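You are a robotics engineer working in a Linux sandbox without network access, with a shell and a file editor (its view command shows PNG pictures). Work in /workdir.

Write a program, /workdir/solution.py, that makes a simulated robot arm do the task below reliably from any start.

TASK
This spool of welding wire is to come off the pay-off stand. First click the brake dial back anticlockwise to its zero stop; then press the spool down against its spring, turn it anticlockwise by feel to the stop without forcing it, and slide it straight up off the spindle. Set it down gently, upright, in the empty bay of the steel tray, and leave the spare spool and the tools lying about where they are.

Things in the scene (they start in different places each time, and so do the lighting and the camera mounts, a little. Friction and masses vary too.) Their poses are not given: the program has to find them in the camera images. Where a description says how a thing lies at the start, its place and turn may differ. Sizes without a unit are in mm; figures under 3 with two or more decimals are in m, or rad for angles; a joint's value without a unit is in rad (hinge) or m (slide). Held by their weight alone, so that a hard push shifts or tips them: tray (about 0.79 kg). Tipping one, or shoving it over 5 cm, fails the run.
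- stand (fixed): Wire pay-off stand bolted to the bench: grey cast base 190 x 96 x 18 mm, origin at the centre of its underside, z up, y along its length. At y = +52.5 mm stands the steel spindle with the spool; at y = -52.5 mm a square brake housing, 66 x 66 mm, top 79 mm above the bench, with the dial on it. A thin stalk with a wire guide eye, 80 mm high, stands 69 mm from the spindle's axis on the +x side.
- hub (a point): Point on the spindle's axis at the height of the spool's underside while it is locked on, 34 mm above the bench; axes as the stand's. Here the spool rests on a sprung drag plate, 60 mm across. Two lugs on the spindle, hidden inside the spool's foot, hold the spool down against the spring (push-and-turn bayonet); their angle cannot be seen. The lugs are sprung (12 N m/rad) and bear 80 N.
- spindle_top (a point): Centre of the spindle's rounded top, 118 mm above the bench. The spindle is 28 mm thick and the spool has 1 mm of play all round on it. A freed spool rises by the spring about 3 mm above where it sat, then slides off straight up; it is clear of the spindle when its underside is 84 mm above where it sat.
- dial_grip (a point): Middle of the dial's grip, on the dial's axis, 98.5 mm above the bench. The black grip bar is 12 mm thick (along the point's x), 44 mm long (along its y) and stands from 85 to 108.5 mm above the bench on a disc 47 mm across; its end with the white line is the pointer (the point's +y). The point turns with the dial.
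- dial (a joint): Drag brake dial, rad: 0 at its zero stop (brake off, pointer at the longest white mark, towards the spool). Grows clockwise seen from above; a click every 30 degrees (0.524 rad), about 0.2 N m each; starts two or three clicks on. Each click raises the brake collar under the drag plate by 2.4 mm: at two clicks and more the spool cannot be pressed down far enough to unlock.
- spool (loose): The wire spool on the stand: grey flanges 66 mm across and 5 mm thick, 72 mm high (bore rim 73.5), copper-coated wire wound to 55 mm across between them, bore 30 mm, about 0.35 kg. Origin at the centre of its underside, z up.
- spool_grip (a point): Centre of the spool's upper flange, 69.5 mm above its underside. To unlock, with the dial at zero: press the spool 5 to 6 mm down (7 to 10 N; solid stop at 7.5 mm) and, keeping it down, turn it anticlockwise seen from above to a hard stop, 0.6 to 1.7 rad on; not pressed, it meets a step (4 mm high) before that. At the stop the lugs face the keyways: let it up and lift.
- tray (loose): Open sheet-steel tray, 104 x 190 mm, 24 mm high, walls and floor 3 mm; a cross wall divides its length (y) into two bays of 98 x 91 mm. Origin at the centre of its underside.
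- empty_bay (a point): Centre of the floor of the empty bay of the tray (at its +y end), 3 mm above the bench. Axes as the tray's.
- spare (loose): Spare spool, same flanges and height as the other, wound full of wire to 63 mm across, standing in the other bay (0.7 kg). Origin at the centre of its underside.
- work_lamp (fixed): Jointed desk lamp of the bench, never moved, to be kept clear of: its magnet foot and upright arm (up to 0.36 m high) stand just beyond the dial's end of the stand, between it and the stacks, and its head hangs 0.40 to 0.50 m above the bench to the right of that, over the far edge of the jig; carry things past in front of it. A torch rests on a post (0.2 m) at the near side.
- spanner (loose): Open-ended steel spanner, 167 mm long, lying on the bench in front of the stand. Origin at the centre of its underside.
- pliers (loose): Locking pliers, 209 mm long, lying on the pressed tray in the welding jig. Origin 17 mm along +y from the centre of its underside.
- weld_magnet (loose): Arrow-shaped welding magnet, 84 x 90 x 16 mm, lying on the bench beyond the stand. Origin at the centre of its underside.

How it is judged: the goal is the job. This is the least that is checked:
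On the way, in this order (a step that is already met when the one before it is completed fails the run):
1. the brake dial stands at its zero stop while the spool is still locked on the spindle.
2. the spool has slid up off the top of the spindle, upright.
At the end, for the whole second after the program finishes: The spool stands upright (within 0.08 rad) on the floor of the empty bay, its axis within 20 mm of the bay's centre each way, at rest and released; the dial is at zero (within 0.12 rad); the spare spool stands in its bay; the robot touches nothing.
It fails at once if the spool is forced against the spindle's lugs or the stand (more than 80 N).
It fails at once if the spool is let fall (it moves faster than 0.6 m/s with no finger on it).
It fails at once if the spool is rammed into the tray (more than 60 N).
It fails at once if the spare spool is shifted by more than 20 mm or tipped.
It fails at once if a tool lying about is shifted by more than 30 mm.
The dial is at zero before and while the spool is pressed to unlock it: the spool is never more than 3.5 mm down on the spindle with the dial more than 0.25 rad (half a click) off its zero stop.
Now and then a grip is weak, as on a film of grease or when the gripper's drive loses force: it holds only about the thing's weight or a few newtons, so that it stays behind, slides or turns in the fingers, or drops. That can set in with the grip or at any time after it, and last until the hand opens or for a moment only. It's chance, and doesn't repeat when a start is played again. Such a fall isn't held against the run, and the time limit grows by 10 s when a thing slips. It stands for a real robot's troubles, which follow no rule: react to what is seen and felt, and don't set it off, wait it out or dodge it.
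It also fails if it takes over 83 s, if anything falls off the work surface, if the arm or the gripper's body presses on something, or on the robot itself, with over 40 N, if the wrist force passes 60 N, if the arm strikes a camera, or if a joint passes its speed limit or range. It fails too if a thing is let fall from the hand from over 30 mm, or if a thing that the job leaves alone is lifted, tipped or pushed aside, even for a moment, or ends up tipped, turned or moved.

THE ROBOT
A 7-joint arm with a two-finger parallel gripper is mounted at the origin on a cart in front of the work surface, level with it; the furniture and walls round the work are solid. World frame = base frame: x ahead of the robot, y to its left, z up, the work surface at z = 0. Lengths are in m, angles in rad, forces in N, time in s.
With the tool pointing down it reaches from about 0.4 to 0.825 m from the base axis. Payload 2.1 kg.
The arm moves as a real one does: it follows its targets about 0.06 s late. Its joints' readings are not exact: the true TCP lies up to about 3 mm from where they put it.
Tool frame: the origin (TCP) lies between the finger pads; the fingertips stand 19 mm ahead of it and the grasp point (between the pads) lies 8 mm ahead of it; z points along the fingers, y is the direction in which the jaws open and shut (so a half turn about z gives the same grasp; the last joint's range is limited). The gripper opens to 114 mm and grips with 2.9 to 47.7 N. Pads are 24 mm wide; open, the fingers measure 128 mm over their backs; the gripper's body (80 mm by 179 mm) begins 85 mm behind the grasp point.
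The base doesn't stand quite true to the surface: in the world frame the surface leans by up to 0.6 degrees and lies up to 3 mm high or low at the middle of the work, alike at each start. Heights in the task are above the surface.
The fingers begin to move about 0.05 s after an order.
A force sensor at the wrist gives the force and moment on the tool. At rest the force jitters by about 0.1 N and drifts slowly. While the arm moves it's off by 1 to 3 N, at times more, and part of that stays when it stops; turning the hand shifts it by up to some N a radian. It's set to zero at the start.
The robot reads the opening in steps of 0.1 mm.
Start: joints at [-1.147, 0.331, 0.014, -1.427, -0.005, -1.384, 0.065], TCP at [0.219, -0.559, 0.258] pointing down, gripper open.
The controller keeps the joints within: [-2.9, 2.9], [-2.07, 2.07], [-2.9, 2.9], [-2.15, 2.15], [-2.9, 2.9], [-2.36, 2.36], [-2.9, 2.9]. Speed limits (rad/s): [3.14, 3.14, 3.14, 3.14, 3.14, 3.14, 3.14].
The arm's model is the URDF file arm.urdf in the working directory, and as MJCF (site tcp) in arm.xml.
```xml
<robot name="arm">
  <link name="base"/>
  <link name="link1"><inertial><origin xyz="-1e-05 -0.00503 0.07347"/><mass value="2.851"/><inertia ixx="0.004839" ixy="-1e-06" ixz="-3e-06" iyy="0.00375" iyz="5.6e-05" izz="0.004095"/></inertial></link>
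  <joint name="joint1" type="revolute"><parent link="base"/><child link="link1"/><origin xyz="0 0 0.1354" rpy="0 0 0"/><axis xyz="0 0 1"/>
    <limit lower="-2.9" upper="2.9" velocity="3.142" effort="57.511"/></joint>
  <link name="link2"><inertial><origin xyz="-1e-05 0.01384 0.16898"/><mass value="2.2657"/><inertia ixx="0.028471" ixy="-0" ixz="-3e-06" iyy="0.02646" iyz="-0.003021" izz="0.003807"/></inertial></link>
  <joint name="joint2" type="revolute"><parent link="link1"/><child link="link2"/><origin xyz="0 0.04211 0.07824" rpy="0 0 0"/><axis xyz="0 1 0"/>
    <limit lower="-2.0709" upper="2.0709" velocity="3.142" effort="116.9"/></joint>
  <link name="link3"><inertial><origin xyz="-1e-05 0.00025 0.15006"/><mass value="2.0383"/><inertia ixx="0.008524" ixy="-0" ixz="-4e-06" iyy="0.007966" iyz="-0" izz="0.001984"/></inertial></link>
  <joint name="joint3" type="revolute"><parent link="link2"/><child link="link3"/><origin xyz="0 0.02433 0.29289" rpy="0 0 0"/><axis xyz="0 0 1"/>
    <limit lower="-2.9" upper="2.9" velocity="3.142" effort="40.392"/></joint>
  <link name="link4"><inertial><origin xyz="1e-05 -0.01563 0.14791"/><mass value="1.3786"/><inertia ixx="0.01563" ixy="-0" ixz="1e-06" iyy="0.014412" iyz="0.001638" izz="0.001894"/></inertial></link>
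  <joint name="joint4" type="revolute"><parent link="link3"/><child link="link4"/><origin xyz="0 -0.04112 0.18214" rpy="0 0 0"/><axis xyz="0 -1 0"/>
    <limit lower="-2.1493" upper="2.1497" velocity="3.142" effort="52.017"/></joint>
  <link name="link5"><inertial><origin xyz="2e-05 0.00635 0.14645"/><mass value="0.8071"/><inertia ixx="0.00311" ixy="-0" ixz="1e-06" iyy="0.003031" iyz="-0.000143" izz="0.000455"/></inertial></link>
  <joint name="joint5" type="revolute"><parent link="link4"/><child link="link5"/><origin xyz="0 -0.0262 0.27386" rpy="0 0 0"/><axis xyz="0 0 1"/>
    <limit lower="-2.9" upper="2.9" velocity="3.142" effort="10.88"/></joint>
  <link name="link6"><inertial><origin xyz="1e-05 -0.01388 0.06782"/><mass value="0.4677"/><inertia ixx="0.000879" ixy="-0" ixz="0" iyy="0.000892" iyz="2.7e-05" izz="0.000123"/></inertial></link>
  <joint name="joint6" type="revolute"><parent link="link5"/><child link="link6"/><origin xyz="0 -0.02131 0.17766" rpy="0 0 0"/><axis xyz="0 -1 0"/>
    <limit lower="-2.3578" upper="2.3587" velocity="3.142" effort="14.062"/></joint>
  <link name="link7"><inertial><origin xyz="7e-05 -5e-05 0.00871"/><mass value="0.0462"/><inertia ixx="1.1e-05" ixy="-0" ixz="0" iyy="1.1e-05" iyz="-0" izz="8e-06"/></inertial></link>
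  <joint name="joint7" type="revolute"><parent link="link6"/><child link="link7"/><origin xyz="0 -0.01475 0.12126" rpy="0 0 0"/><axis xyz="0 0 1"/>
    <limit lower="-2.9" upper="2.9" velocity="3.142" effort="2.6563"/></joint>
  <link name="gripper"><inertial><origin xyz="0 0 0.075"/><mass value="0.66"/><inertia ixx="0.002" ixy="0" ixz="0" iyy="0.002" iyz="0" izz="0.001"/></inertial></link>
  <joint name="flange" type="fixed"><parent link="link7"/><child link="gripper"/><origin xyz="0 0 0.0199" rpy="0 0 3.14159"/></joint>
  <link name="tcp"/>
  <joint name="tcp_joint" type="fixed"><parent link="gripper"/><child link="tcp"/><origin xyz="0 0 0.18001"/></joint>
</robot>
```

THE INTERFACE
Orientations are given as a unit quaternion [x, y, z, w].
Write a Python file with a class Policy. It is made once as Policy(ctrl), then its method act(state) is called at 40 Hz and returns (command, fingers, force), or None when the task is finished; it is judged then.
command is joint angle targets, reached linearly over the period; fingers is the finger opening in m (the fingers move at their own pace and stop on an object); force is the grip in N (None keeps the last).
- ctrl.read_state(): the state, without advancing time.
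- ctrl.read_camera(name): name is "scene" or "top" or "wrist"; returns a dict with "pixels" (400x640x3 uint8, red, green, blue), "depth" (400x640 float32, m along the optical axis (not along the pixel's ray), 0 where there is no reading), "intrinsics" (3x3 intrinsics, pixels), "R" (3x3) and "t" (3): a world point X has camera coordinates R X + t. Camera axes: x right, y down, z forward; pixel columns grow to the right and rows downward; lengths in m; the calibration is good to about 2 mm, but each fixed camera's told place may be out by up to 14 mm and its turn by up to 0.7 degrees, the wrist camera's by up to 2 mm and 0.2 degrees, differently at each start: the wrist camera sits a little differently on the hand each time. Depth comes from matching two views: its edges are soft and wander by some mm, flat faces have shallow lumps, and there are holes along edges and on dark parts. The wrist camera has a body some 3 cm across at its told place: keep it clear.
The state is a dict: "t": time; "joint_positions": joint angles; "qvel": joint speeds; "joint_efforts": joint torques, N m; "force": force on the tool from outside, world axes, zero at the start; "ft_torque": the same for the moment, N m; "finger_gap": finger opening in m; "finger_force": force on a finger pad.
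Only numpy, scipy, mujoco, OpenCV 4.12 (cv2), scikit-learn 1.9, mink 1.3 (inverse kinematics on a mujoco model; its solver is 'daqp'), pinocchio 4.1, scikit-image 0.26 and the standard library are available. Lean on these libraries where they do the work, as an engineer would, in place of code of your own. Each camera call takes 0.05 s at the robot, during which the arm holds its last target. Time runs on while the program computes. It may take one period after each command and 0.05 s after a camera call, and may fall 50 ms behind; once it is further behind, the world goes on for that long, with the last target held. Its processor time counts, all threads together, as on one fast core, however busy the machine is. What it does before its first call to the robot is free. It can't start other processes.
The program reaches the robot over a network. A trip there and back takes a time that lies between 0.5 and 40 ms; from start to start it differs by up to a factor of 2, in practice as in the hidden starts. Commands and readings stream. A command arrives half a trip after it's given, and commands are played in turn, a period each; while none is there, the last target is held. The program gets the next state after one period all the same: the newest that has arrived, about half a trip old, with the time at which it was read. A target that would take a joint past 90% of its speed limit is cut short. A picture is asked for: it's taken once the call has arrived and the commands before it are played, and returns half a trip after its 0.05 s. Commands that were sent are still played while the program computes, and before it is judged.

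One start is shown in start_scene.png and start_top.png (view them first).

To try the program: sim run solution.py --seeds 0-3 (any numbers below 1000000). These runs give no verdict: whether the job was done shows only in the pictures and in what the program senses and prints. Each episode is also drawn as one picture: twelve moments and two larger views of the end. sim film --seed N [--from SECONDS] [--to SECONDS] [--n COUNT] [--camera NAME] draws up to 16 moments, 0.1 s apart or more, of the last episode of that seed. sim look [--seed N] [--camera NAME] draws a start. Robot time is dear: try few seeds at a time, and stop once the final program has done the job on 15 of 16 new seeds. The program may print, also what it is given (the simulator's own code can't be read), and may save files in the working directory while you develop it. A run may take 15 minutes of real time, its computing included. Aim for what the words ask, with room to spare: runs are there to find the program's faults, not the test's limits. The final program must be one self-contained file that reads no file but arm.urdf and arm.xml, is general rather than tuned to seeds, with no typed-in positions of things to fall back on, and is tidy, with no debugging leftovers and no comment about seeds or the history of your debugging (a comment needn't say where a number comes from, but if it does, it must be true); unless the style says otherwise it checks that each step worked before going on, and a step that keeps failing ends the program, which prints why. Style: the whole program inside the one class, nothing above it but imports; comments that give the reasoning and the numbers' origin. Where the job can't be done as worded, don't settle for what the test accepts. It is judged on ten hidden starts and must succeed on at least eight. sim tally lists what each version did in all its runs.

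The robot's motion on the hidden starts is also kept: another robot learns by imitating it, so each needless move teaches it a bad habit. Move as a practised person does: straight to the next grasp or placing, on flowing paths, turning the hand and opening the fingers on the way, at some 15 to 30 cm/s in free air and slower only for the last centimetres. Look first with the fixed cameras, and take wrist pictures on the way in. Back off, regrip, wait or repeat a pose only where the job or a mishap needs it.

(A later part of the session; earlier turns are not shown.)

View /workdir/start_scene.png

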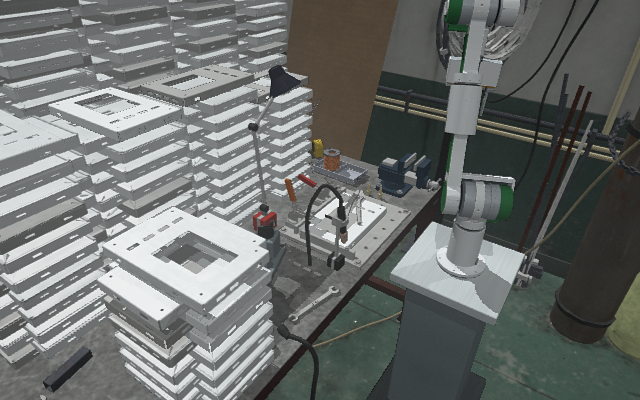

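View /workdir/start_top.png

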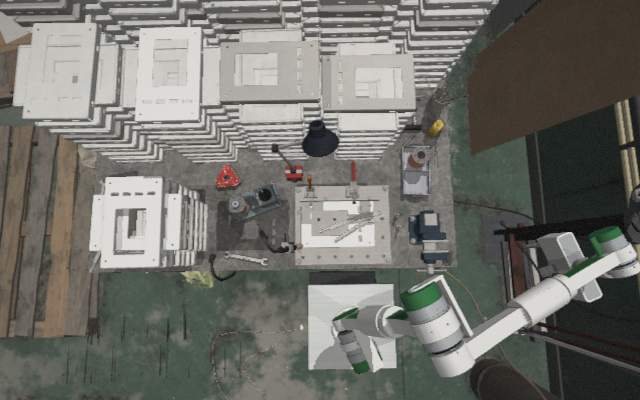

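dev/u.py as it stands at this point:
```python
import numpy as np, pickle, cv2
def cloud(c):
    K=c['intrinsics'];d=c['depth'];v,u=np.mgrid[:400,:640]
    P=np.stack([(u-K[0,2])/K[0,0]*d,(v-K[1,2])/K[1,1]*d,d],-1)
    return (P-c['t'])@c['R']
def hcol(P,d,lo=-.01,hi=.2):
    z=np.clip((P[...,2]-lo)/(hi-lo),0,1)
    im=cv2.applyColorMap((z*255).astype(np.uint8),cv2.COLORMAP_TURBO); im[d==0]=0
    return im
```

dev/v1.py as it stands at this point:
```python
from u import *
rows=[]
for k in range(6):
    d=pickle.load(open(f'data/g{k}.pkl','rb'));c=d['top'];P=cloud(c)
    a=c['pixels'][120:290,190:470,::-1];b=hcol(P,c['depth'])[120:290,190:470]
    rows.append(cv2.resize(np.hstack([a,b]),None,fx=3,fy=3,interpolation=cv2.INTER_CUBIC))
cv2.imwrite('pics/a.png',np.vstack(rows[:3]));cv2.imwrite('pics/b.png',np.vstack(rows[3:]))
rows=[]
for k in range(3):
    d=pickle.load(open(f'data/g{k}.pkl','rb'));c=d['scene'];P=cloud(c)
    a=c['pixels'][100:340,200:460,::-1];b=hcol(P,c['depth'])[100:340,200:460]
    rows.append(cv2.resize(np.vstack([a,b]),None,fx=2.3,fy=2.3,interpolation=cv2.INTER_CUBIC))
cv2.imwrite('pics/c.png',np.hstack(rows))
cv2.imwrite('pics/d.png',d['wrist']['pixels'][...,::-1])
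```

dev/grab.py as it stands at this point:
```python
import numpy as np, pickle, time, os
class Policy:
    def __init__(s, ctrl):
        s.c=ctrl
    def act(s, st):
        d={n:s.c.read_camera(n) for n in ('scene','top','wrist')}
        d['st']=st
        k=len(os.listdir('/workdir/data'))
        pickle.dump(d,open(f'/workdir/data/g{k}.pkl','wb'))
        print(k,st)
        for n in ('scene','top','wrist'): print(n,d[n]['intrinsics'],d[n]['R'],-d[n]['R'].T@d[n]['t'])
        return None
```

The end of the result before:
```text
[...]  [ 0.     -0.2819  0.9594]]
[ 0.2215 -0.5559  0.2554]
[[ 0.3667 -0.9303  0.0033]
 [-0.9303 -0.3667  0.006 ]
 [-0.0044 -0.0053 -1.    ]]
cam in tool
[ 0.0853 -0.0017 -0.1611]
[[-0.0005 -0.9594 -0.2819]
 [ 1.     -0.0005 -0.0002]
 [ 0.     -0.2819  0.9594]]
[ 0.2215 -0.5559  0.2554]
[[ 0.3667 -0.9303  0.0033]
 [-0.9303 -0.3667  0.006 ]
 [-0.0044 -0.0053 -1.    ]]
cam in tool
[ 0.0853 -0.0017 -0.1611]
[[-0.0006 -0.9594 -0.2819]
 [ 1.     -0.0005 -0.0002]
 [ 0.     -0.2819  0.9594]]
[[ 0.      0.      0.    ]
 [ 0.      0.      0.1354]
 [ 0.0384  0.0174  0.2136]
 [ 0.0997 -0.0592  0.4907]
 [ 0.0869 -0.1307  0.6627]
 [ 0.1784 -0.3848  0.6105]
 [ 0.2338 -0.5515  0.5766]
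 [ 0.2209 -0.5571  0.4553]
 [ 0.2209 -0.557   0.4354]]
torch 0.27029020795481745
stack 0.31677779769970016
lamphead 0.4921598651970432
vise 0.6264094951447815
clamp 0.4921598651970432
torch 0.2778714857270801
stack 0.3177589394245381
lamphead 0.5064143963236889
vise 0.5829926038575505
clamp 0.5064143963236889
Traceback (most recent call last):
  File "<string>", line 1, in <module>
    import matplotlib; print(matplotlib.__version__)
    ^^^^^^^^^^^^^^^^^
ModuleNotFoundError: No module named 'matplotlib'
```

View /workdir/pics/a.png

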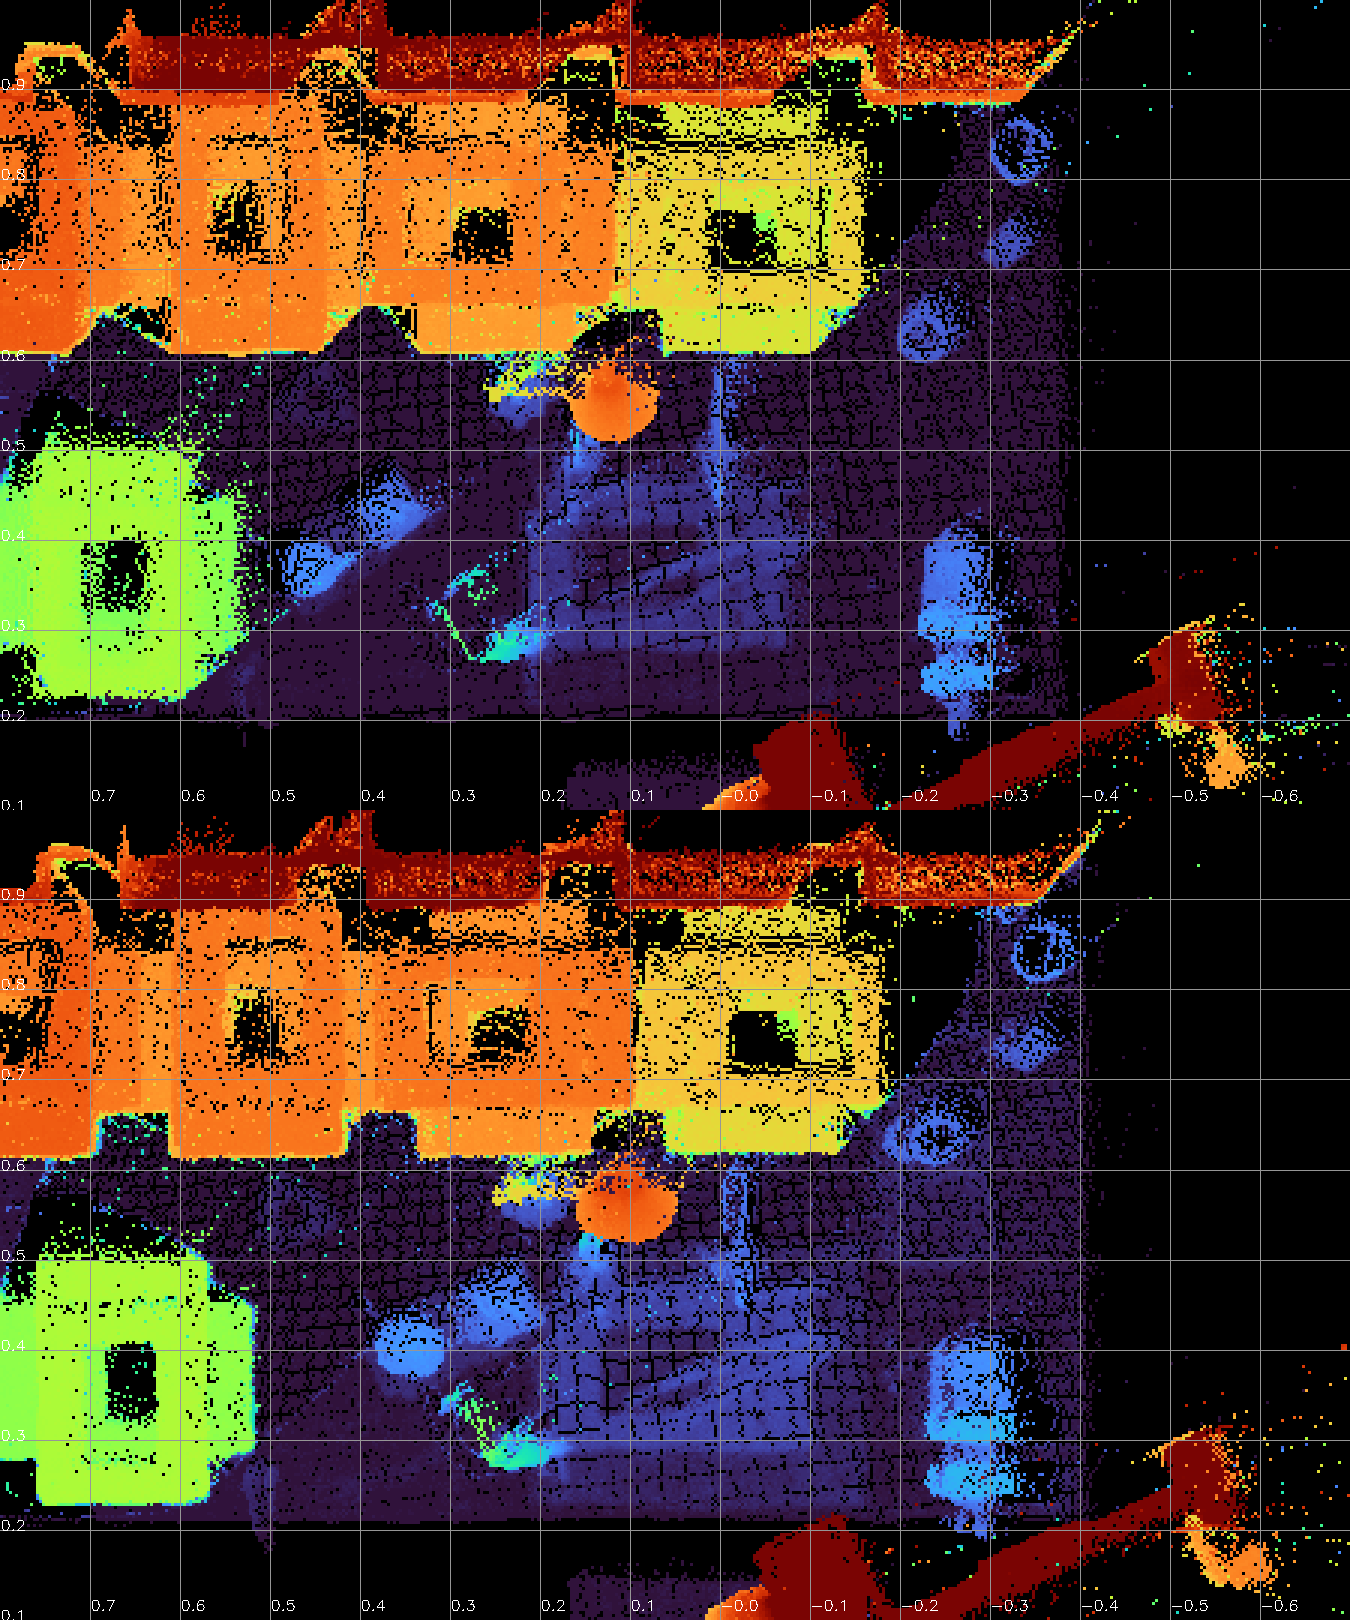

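```bash
cd /workdir; cat > dev/fly.py <<'E'
import numpy as np, pickle, time, os, mujoco, mink
class Policy:
    def __init__(s, ctrl):
        s.c=ctrl; s.m=mujoco.MjModel.from_xml_path('arm.xml'); s.cf=mink.Configuration(s.m)
        s.task=mink.FrameTask('tcp','site',1.,.5); s.post=mink.PostureTask(s.m,[1e-4,1e-4,3e-3,1e-4,1e-4,1e-4,1e-4])
        s.post.set_target(np.array([0,.3,0,-1.4,0,-1.4,0])); s.g=None; s.out=[]; s.log=[]
    def ik(s,x):
        c,n=np.cos(x[3]),np.sin(x[3]); R=np.array([[c,n,0],[n,-c,0],[0,0,-1.]])
        s.task.set_target(mink.SE3.from_rotation_and_translation(mink.SO3.from_matrix(R),x[:3]))
        for _ in range(2): s.cf.integrate_inplace(mink.solve_ik(s.cf,[s.task,s.post],1.,'daqp',1e-6),1.)
        return s.cf.q.copy()
    def go(s,x,T):
        a=s.x.copy();x=np.array(x,float);n=int(T*40)
        for i in range(1,n+1):
            u=i/n;u=u**3*(10-15*u+6*u*u);s.x=a+(x-a)*u
            yield s.ik(s.x),.114,20
    def snap(s,names=('scene','top','wrist')):
        d={n:s.c.read_camera(n) for n in names};d['st']=s.c.read_state();s.out.append(d)
    def run(s):
        s.cf.update(s.st['joint_positions']);s.x=np.array([.2215,-.5559,.2554,-1.195])
        s.snap()
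        yield from s.go([.38,-.25,.33,-1.4],2)
        yield from s.go(s.x,.3); s.snap()
        yield from s.go([.36,.0,.34,0],2)
        yield from s.go(s.x,.3); s.snap()
        yield from s.go([.38,.3,.35,.8],2)
        yield from s.go(s.x,.3); s.snap()
        yield from s.go([.40,.35,.35,2.2],1.5)
        yield from s.go(s.x,.3); s.snap()
        yield from s.go([.40,.35,.35,-.9],3)
        yield from s.go(s.x,.3); s.snap()
        k=len(os.listdir('data'))
        pickle.dump((s.out,s.log),open(f'data/f{k}.pkl','wb'));print(k)
    def act(s, st):
        s.st=st
        if s.g is None: s.g=s.run()
        r=next(s.g,None)
        if r: s.log.append((st,r[0]))
        return r
E
sim run dev/fly.py --seeds 0-0; sim run dev/fly.py --seeds 4-4; ls data pics
```

```text
seed 0: ran (14.37 s, 0.05 s of it while the program computed)
  peaks (forces smoothed over 0.04 s; joint_speed as a share of its limit): {'wrist_N': 1.03, 'joint_speed': 0.62}
  printed:
    6
seed 0 drawn, picture: /workdir/pics/film_7_0.png
1 run
seed 4: ran (14.34 s, 0.07 s of it while the program computed)
  peaks (forces smoothed over 0.04 s; joint_speed as a share of its limit): {'wrist_N': 1.02, 'joint_speed': 0.62}
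  printed:
    7
seed 4 drawn, picture: /workdir/pics/film_8_4.png
1 run
data:
f6.pkl
f7.pkl
g0.pkl
g1.pkl
g2.pkl
g3.pkl
g4.pkl
g5.pkl

pics:
a.png
b.png
c.png
d.png
film_7_0.png
film_8_4.png
```

```bash
cd /workdir; cat > dev/v3.py <<'E'
from u import *
for k in (6,7):
    o,l=pickle.load(open(f'data/f{k}.pkl','rb'))
    cv2.imwrite(f'pics/a{k}.png',np.vstack([np.hstack([d[n]['pixels'][...,::-1] for n in ('scene','top','wrist')]) for d in o[1:]]))
E
python dev/v3.py
```

View /workdir/pics/a6.png

View /workdir/pics/film_8_4.png

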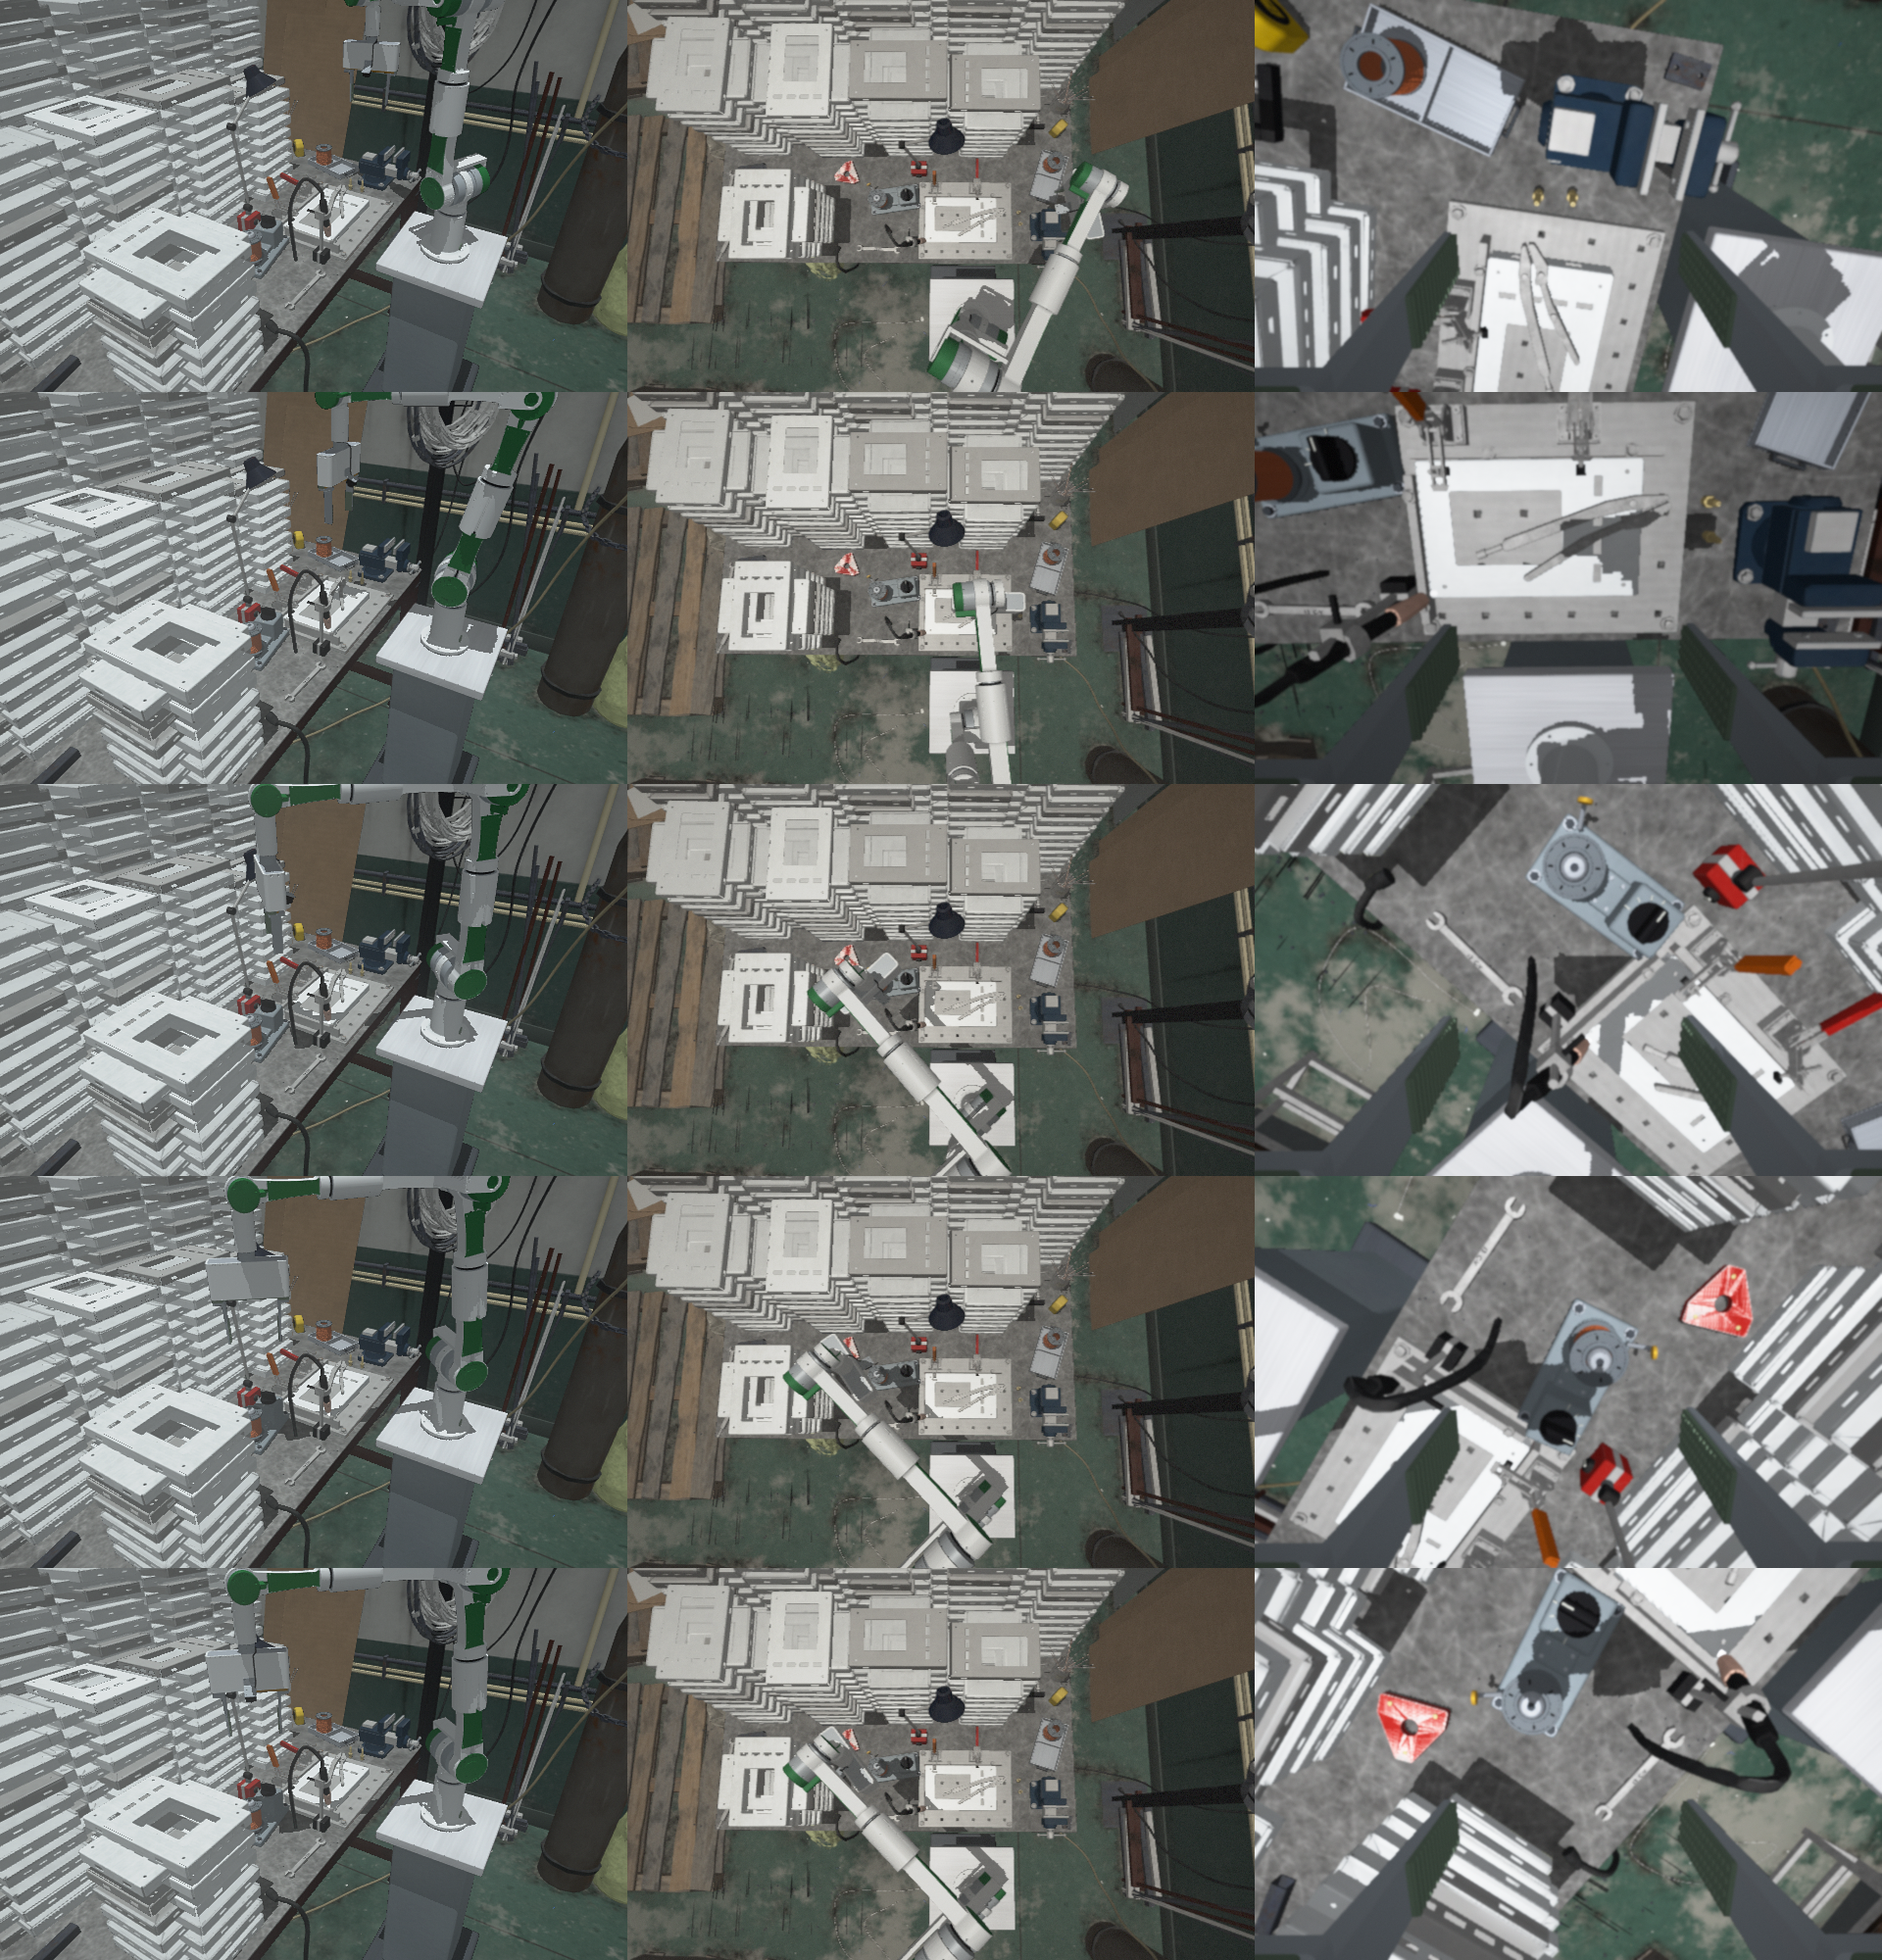

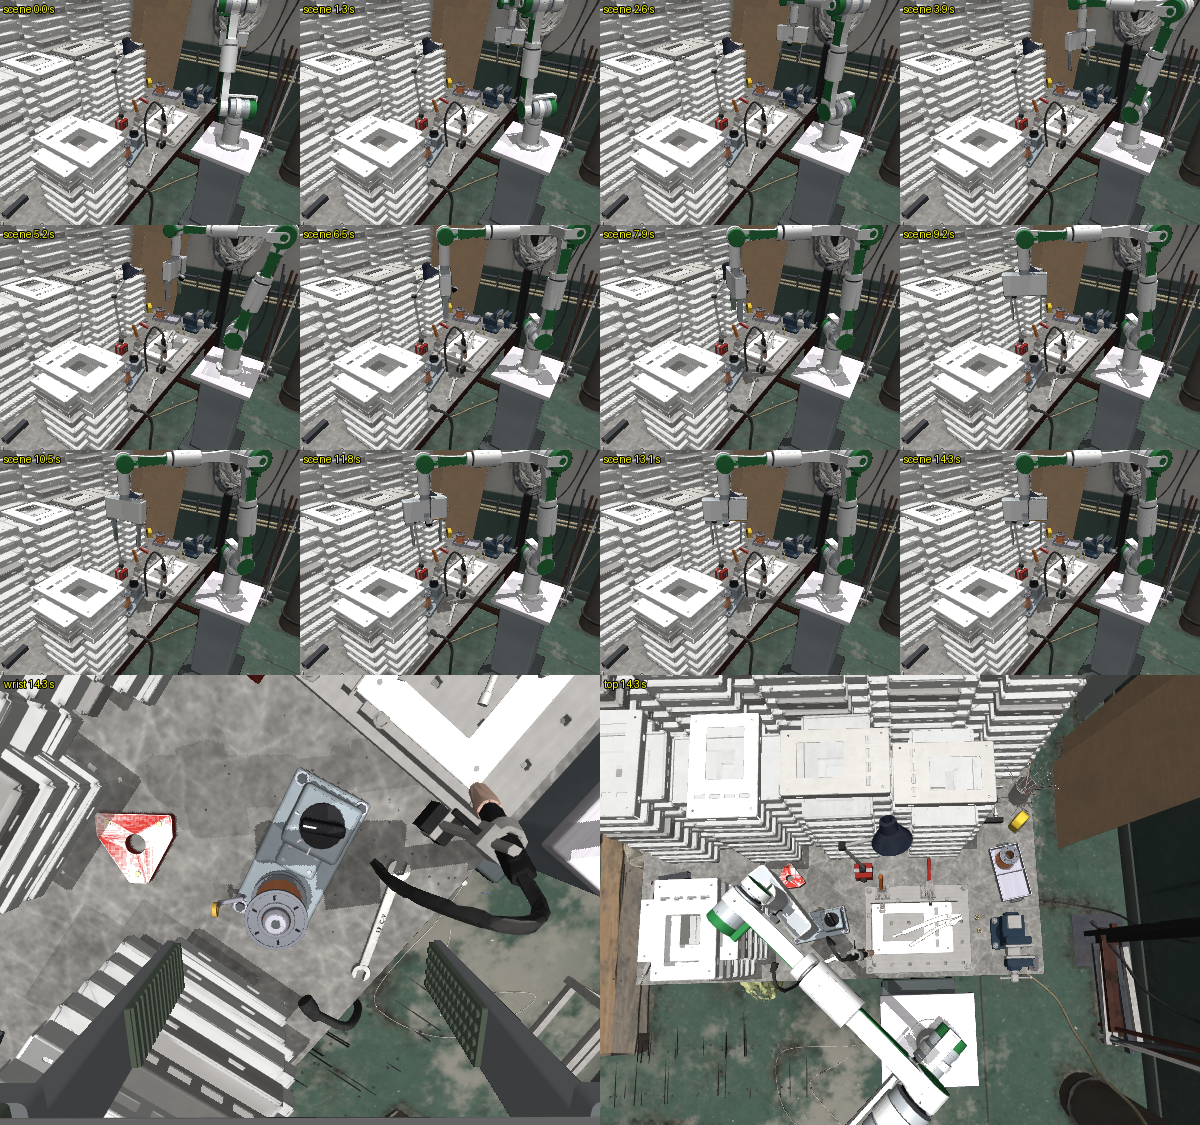

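```bash
cd /workdir; sed -i "s/k=len(os.listdir('\/workdir\/data'))/k='%05d'%(abs(d['top']['t'][0]*1e7)%1e5)/; /print/d" dev/grab.py; sim run dev/grab.py --seeds 6-21 | tail -1; cat > dev/v4.py <<'E'
from u import *
import mujoco
np.set_printoptions(precision=4,suppress=True,linewidth=150)
m=mujoco.MjModel.from_xml_path('arm.xml');D=mujoco.MjData(m)
def fk(q):
    D.qpos[:]=q;mujoco.mj_kinematics(m,D);return D.site_xpos[0].copy(),D.site_xmat[0].reshape(3,3).copy()
def scat(a,b,cols,ra,rb,s,step=.05):
    im=np.full((int((rb[1]-rb[0])*s),int((ra[1]-ra[0])*s),3),255,np.uint8)
    for x in np.arange(np.ceil(ra[0]/step)*step,ra[1],step):
        j=int((x-ra[0])*s);cv2.line(im,(j,0),(j,9999),(200,200,200));cv2.putText(im,f'{x:.2f}',(j,12),0,.4,(0,0,0))
    for x in np.arange(np.ceil(rb[0]/step)*step,rb[1],step):
        i=int((rb[1]-x)*s);cv2.line(im,(0,i),(9999,i),(200,200,200));cv2.putText(im,f'{x:.2f}',(0,i),0,.4,(0,0,0))
    for x,y,c in zip(a,b,cols): cv2.circle(im,(int((x-ra[0])*s),int((rb[1]-y)*s)),1,[int(v) for v in c],-1)
    return im
if __name__=='__main__':
  o,l=pickle.load(open('data/f6.pkl','rb'))
  A=[];C=[]
  for d,col in zip(o[3:],[(255,0,0),(0,160,0),(0,0,255)]):
    p,R=fk(d['st']['joint_positions']);P=(cloud(d['scene'])[d['scene']['depth']>0]-p)@R
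    P=P[(abs(P[:,:2])<.13).all(1)&(P[:,2]<.03)&(P[:,2]>-.38)];A.append(P);C+= [col]*len(P)
  A=np.vstack(A)
  r1=np.hstack([scat(A[:,i],-A[:,2],C,(-.15,.15),(-.04,.38),2000) for i in (0,1)])
  W=[]
  for k in (6,7):
    o,l=pickle.load(open(f'data/f{k}.pkl','rb'))
    for d in o[2:]:
        c=d['wrist'];P=cloud(c)[c['depth']>.21];W.append(P[(P[:,2]>.12)&(P[:,2]<.45)])
  W=np.vstack(W)[::3];W=W[np.argsort(W[:,2])]
  cols=cv2.applyColorMap((np.clip((W[:,2]-.12)/.24,0,1)*255).astype(np.uint8)[:,None],cv2.COLORMAP_TURBO)[:,0]
  r2=scat(-W[:,1],W[:,0],cols,(-.6,0.0),(.2,.65),2000)
  w=min(r1.shape[1],r2.shape[1])
  cv2.imwrite('pics/a.png',np.vstack([r1[:,:w],r2[:,:w]]))
  o,l=pickle.load(open('data/f6.pkl','rb'))
  for st,q in l[::12]: print(round(st['t'],3),st['force'],st['ft_torque'],(fk(q)[0]-fk(st['joint_positions'])[0])*1000)
E
python dev/v4.py
```

View /workdir/pics/a.png

```text
16 run
0.0 [0. 0. 0.] [-0.0016 -0.0011 -0.0025] [-0.0317  0.0076  0.0215]
0.467 [-0.1225 -0.0321 -0.1356] [-0.0002  0.0025  0.0019] [0.6954 5.072  1.7404]
0.767 [-1.3899 -0.7783  0.7188] [-0.0303  0.0281  0.0028] [ 8.7912 16.1329  3.792 ]
1.067 [ 0.0816  0.874  -0.0982] [-0.015  -0.0118 -0.0012] [11.6875 22.5673  5.0013]
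1.367 [ 1.2353  2.1312 -0.6446] [ 0.0756 -0.104  -0.0052] [ 9.6777 20.25    4.4138]
1.667 [ 1.3856 -0.4116  0.0334] [ 0.0125 -0.0377 -0.0073] [ 6.182  12.3523  2.314 ]
1.967 [ 1.4432 -0.2523 -0.1246] [ 0.0176 -0.0466 -0.0034] [2.3807 1.6142 1.7192]
2.267 [ 0.8513 -0.2047 -0.0881] [ 0.0005 -0.0361 -0.0036] [ 0.5415 -0.3951  0.3285]
2.742 [ 0.9354 -0.2104 -0.4352] [-0.0036 -0.0364  0.002 ] [-0.1046  0.2048 -0.3099]
3.042 [-0.0552 -1.4583  0.4282] [-0.1066  0.0372 -0.0049] [ 1.4219 12.1311 -0.8112]
3.342 [-0.0873 -1.0321 -0.444 ] [-0.0233  0.0089 -0.0094] [-0.5874 18.0934 -0.313 ]
3.642 [-2.6542 -0.2827 -1.2654] [-0.0022  0.0656  0.0093] [-1.3333 21.4127 -0.4131]
3.942 [-3.943   0.2669 -1.0633] [0.0335 0.1076 0.0275] [-1.7957 16.8967 -0.69  ]
4.242 [-4.4331 -1.9757  0.4394] [-0.0382  0.138   0.0385] [-1.2699  9.1086 -1.0319]
4.542 [-4.7624 -1.8241 -0.1239] [-0.0555  0.1501  0.0418] [-0.3064  1.3277 -0.407 ]
4.842 [-4.9137 -2.0554  0.0629] [-0.0599  0.1515  0.0436] [-0.0248  0.1982 -0.0601]
5.308 [-4.8717 -2.3445 -0.2771] [-0.0663  0.144   0.0448] [0.2368 3.2934 0.1146]
5.608 [-4.9688 -2.2599  0.1476] [-0.0816  0.1549  0.0443] [ 2.5752 12.8808  1.5629]
5.908 [-4.9254 -3.8073  0.2347] [-0.0989  0.1656  0.0484] [ 3.2058 21.5214  1.8233]
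6.208 [-6.3646 -4.6197  0.3591] [-0.1293  0.1657  0.064 ] [ 3.3683 23.3047  1.8004]
6.508 [-7.0845 -5.6017 -0.3816] [-0.1396  0.1669  0.0744] [ 4.0066 14.8356  1.6615]
6.808 [-5.3078 -5.9629 -0.1364] [-0.1389  0.1713  0.0769] [3.1147 3.6606 0.8219]
7.108 [-5.6922 -5.6457 -0.0896] [-0.1728  0.1683  0.0753] [ 0.3686 -0.1354  0.1009]
7.408 [-5.7001 -5.8242  0.014 ] [-0.1682  0.1692  0.0751] [-0.4975  0.8256 -0.0605]
7.875 [-5.2923 -5.6814  0.1318] [-0.1943  0.1667  0.0785] [ 0.5333  2.1145 -0.0404]
8.175 [-5.3768 -6.9723  0.1131] [-0.2338  0.1562  0.0883] [ 1.6389  4.6627 -0.0375]
8.475 [-3.665  -9.2933  0.3998] [-0.2749  0.0972  0.0992] [1.6997 4.8113 0.0546]
8.775 [ 0.0839 -9.5944 -0.159 ] [-0.291   0.0316  0.0954] [0.7201 2.2844 0.1474]
9.075 [-0.5857 -9.7043  0.0186] [-0.3094  0.019   0.0903] [-0.1167  0.1086  0.1046]
9.375 [-0.4596 -9.6002 -0.0232] [-0.3033  0.0223  0.0905] [-0.1248  0.1175  0.0584]
9.842 [-0.527  -9.6819  0.1801] [-0.3037  0.0152  0.0907] [-0.1255  0.1732  0.0514]
10.142 [-1.0749 -9.1038 -0.4293] [-0.3024  0.0386  0.0907] [-0.1171  0.173   0.0518]
10.442 [-2.7824 -8.479   0.0672] [-0.2716  0.0836  0.0973] [-0.1219  0.1698  0.0523]
10.742 [-3.9691 -8.6928  0.2919] [-0.2407  0.1366  0.0911] [-0.1313  0.177   0.0504]
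11.042 [-5.1957 -6.0775  0.2611] [-0.1689  0.1728  0.0782] [-0.1328  0.1775  0.0509]
11.342 [-5.4893 -2.8133 -0.2625] [-0.0798  0.1524  0.0516] [-0.1345  0.1781  0.048 ]
11.642 [-3.9421 -1.5364  1.0401] [-0.024   0.113   0.0289] [-0.1383  0.1866  0.0473]
11.942 [-1.8549 -0.1997 -0.0954] [0.0035 0.0639 0.0101] [-0.1383  0.1946  0.0486]
12.242 [-1.4857  0.2671 -0.1741] [0.0111 0.033  0.0007] [-0.1323  0.1928  0.0514]
12.542 [-1.3581  0.1244 -0.0338] [0.0182 0.034  0.0076] [-0.0538  0.1023  0.05  ]
```

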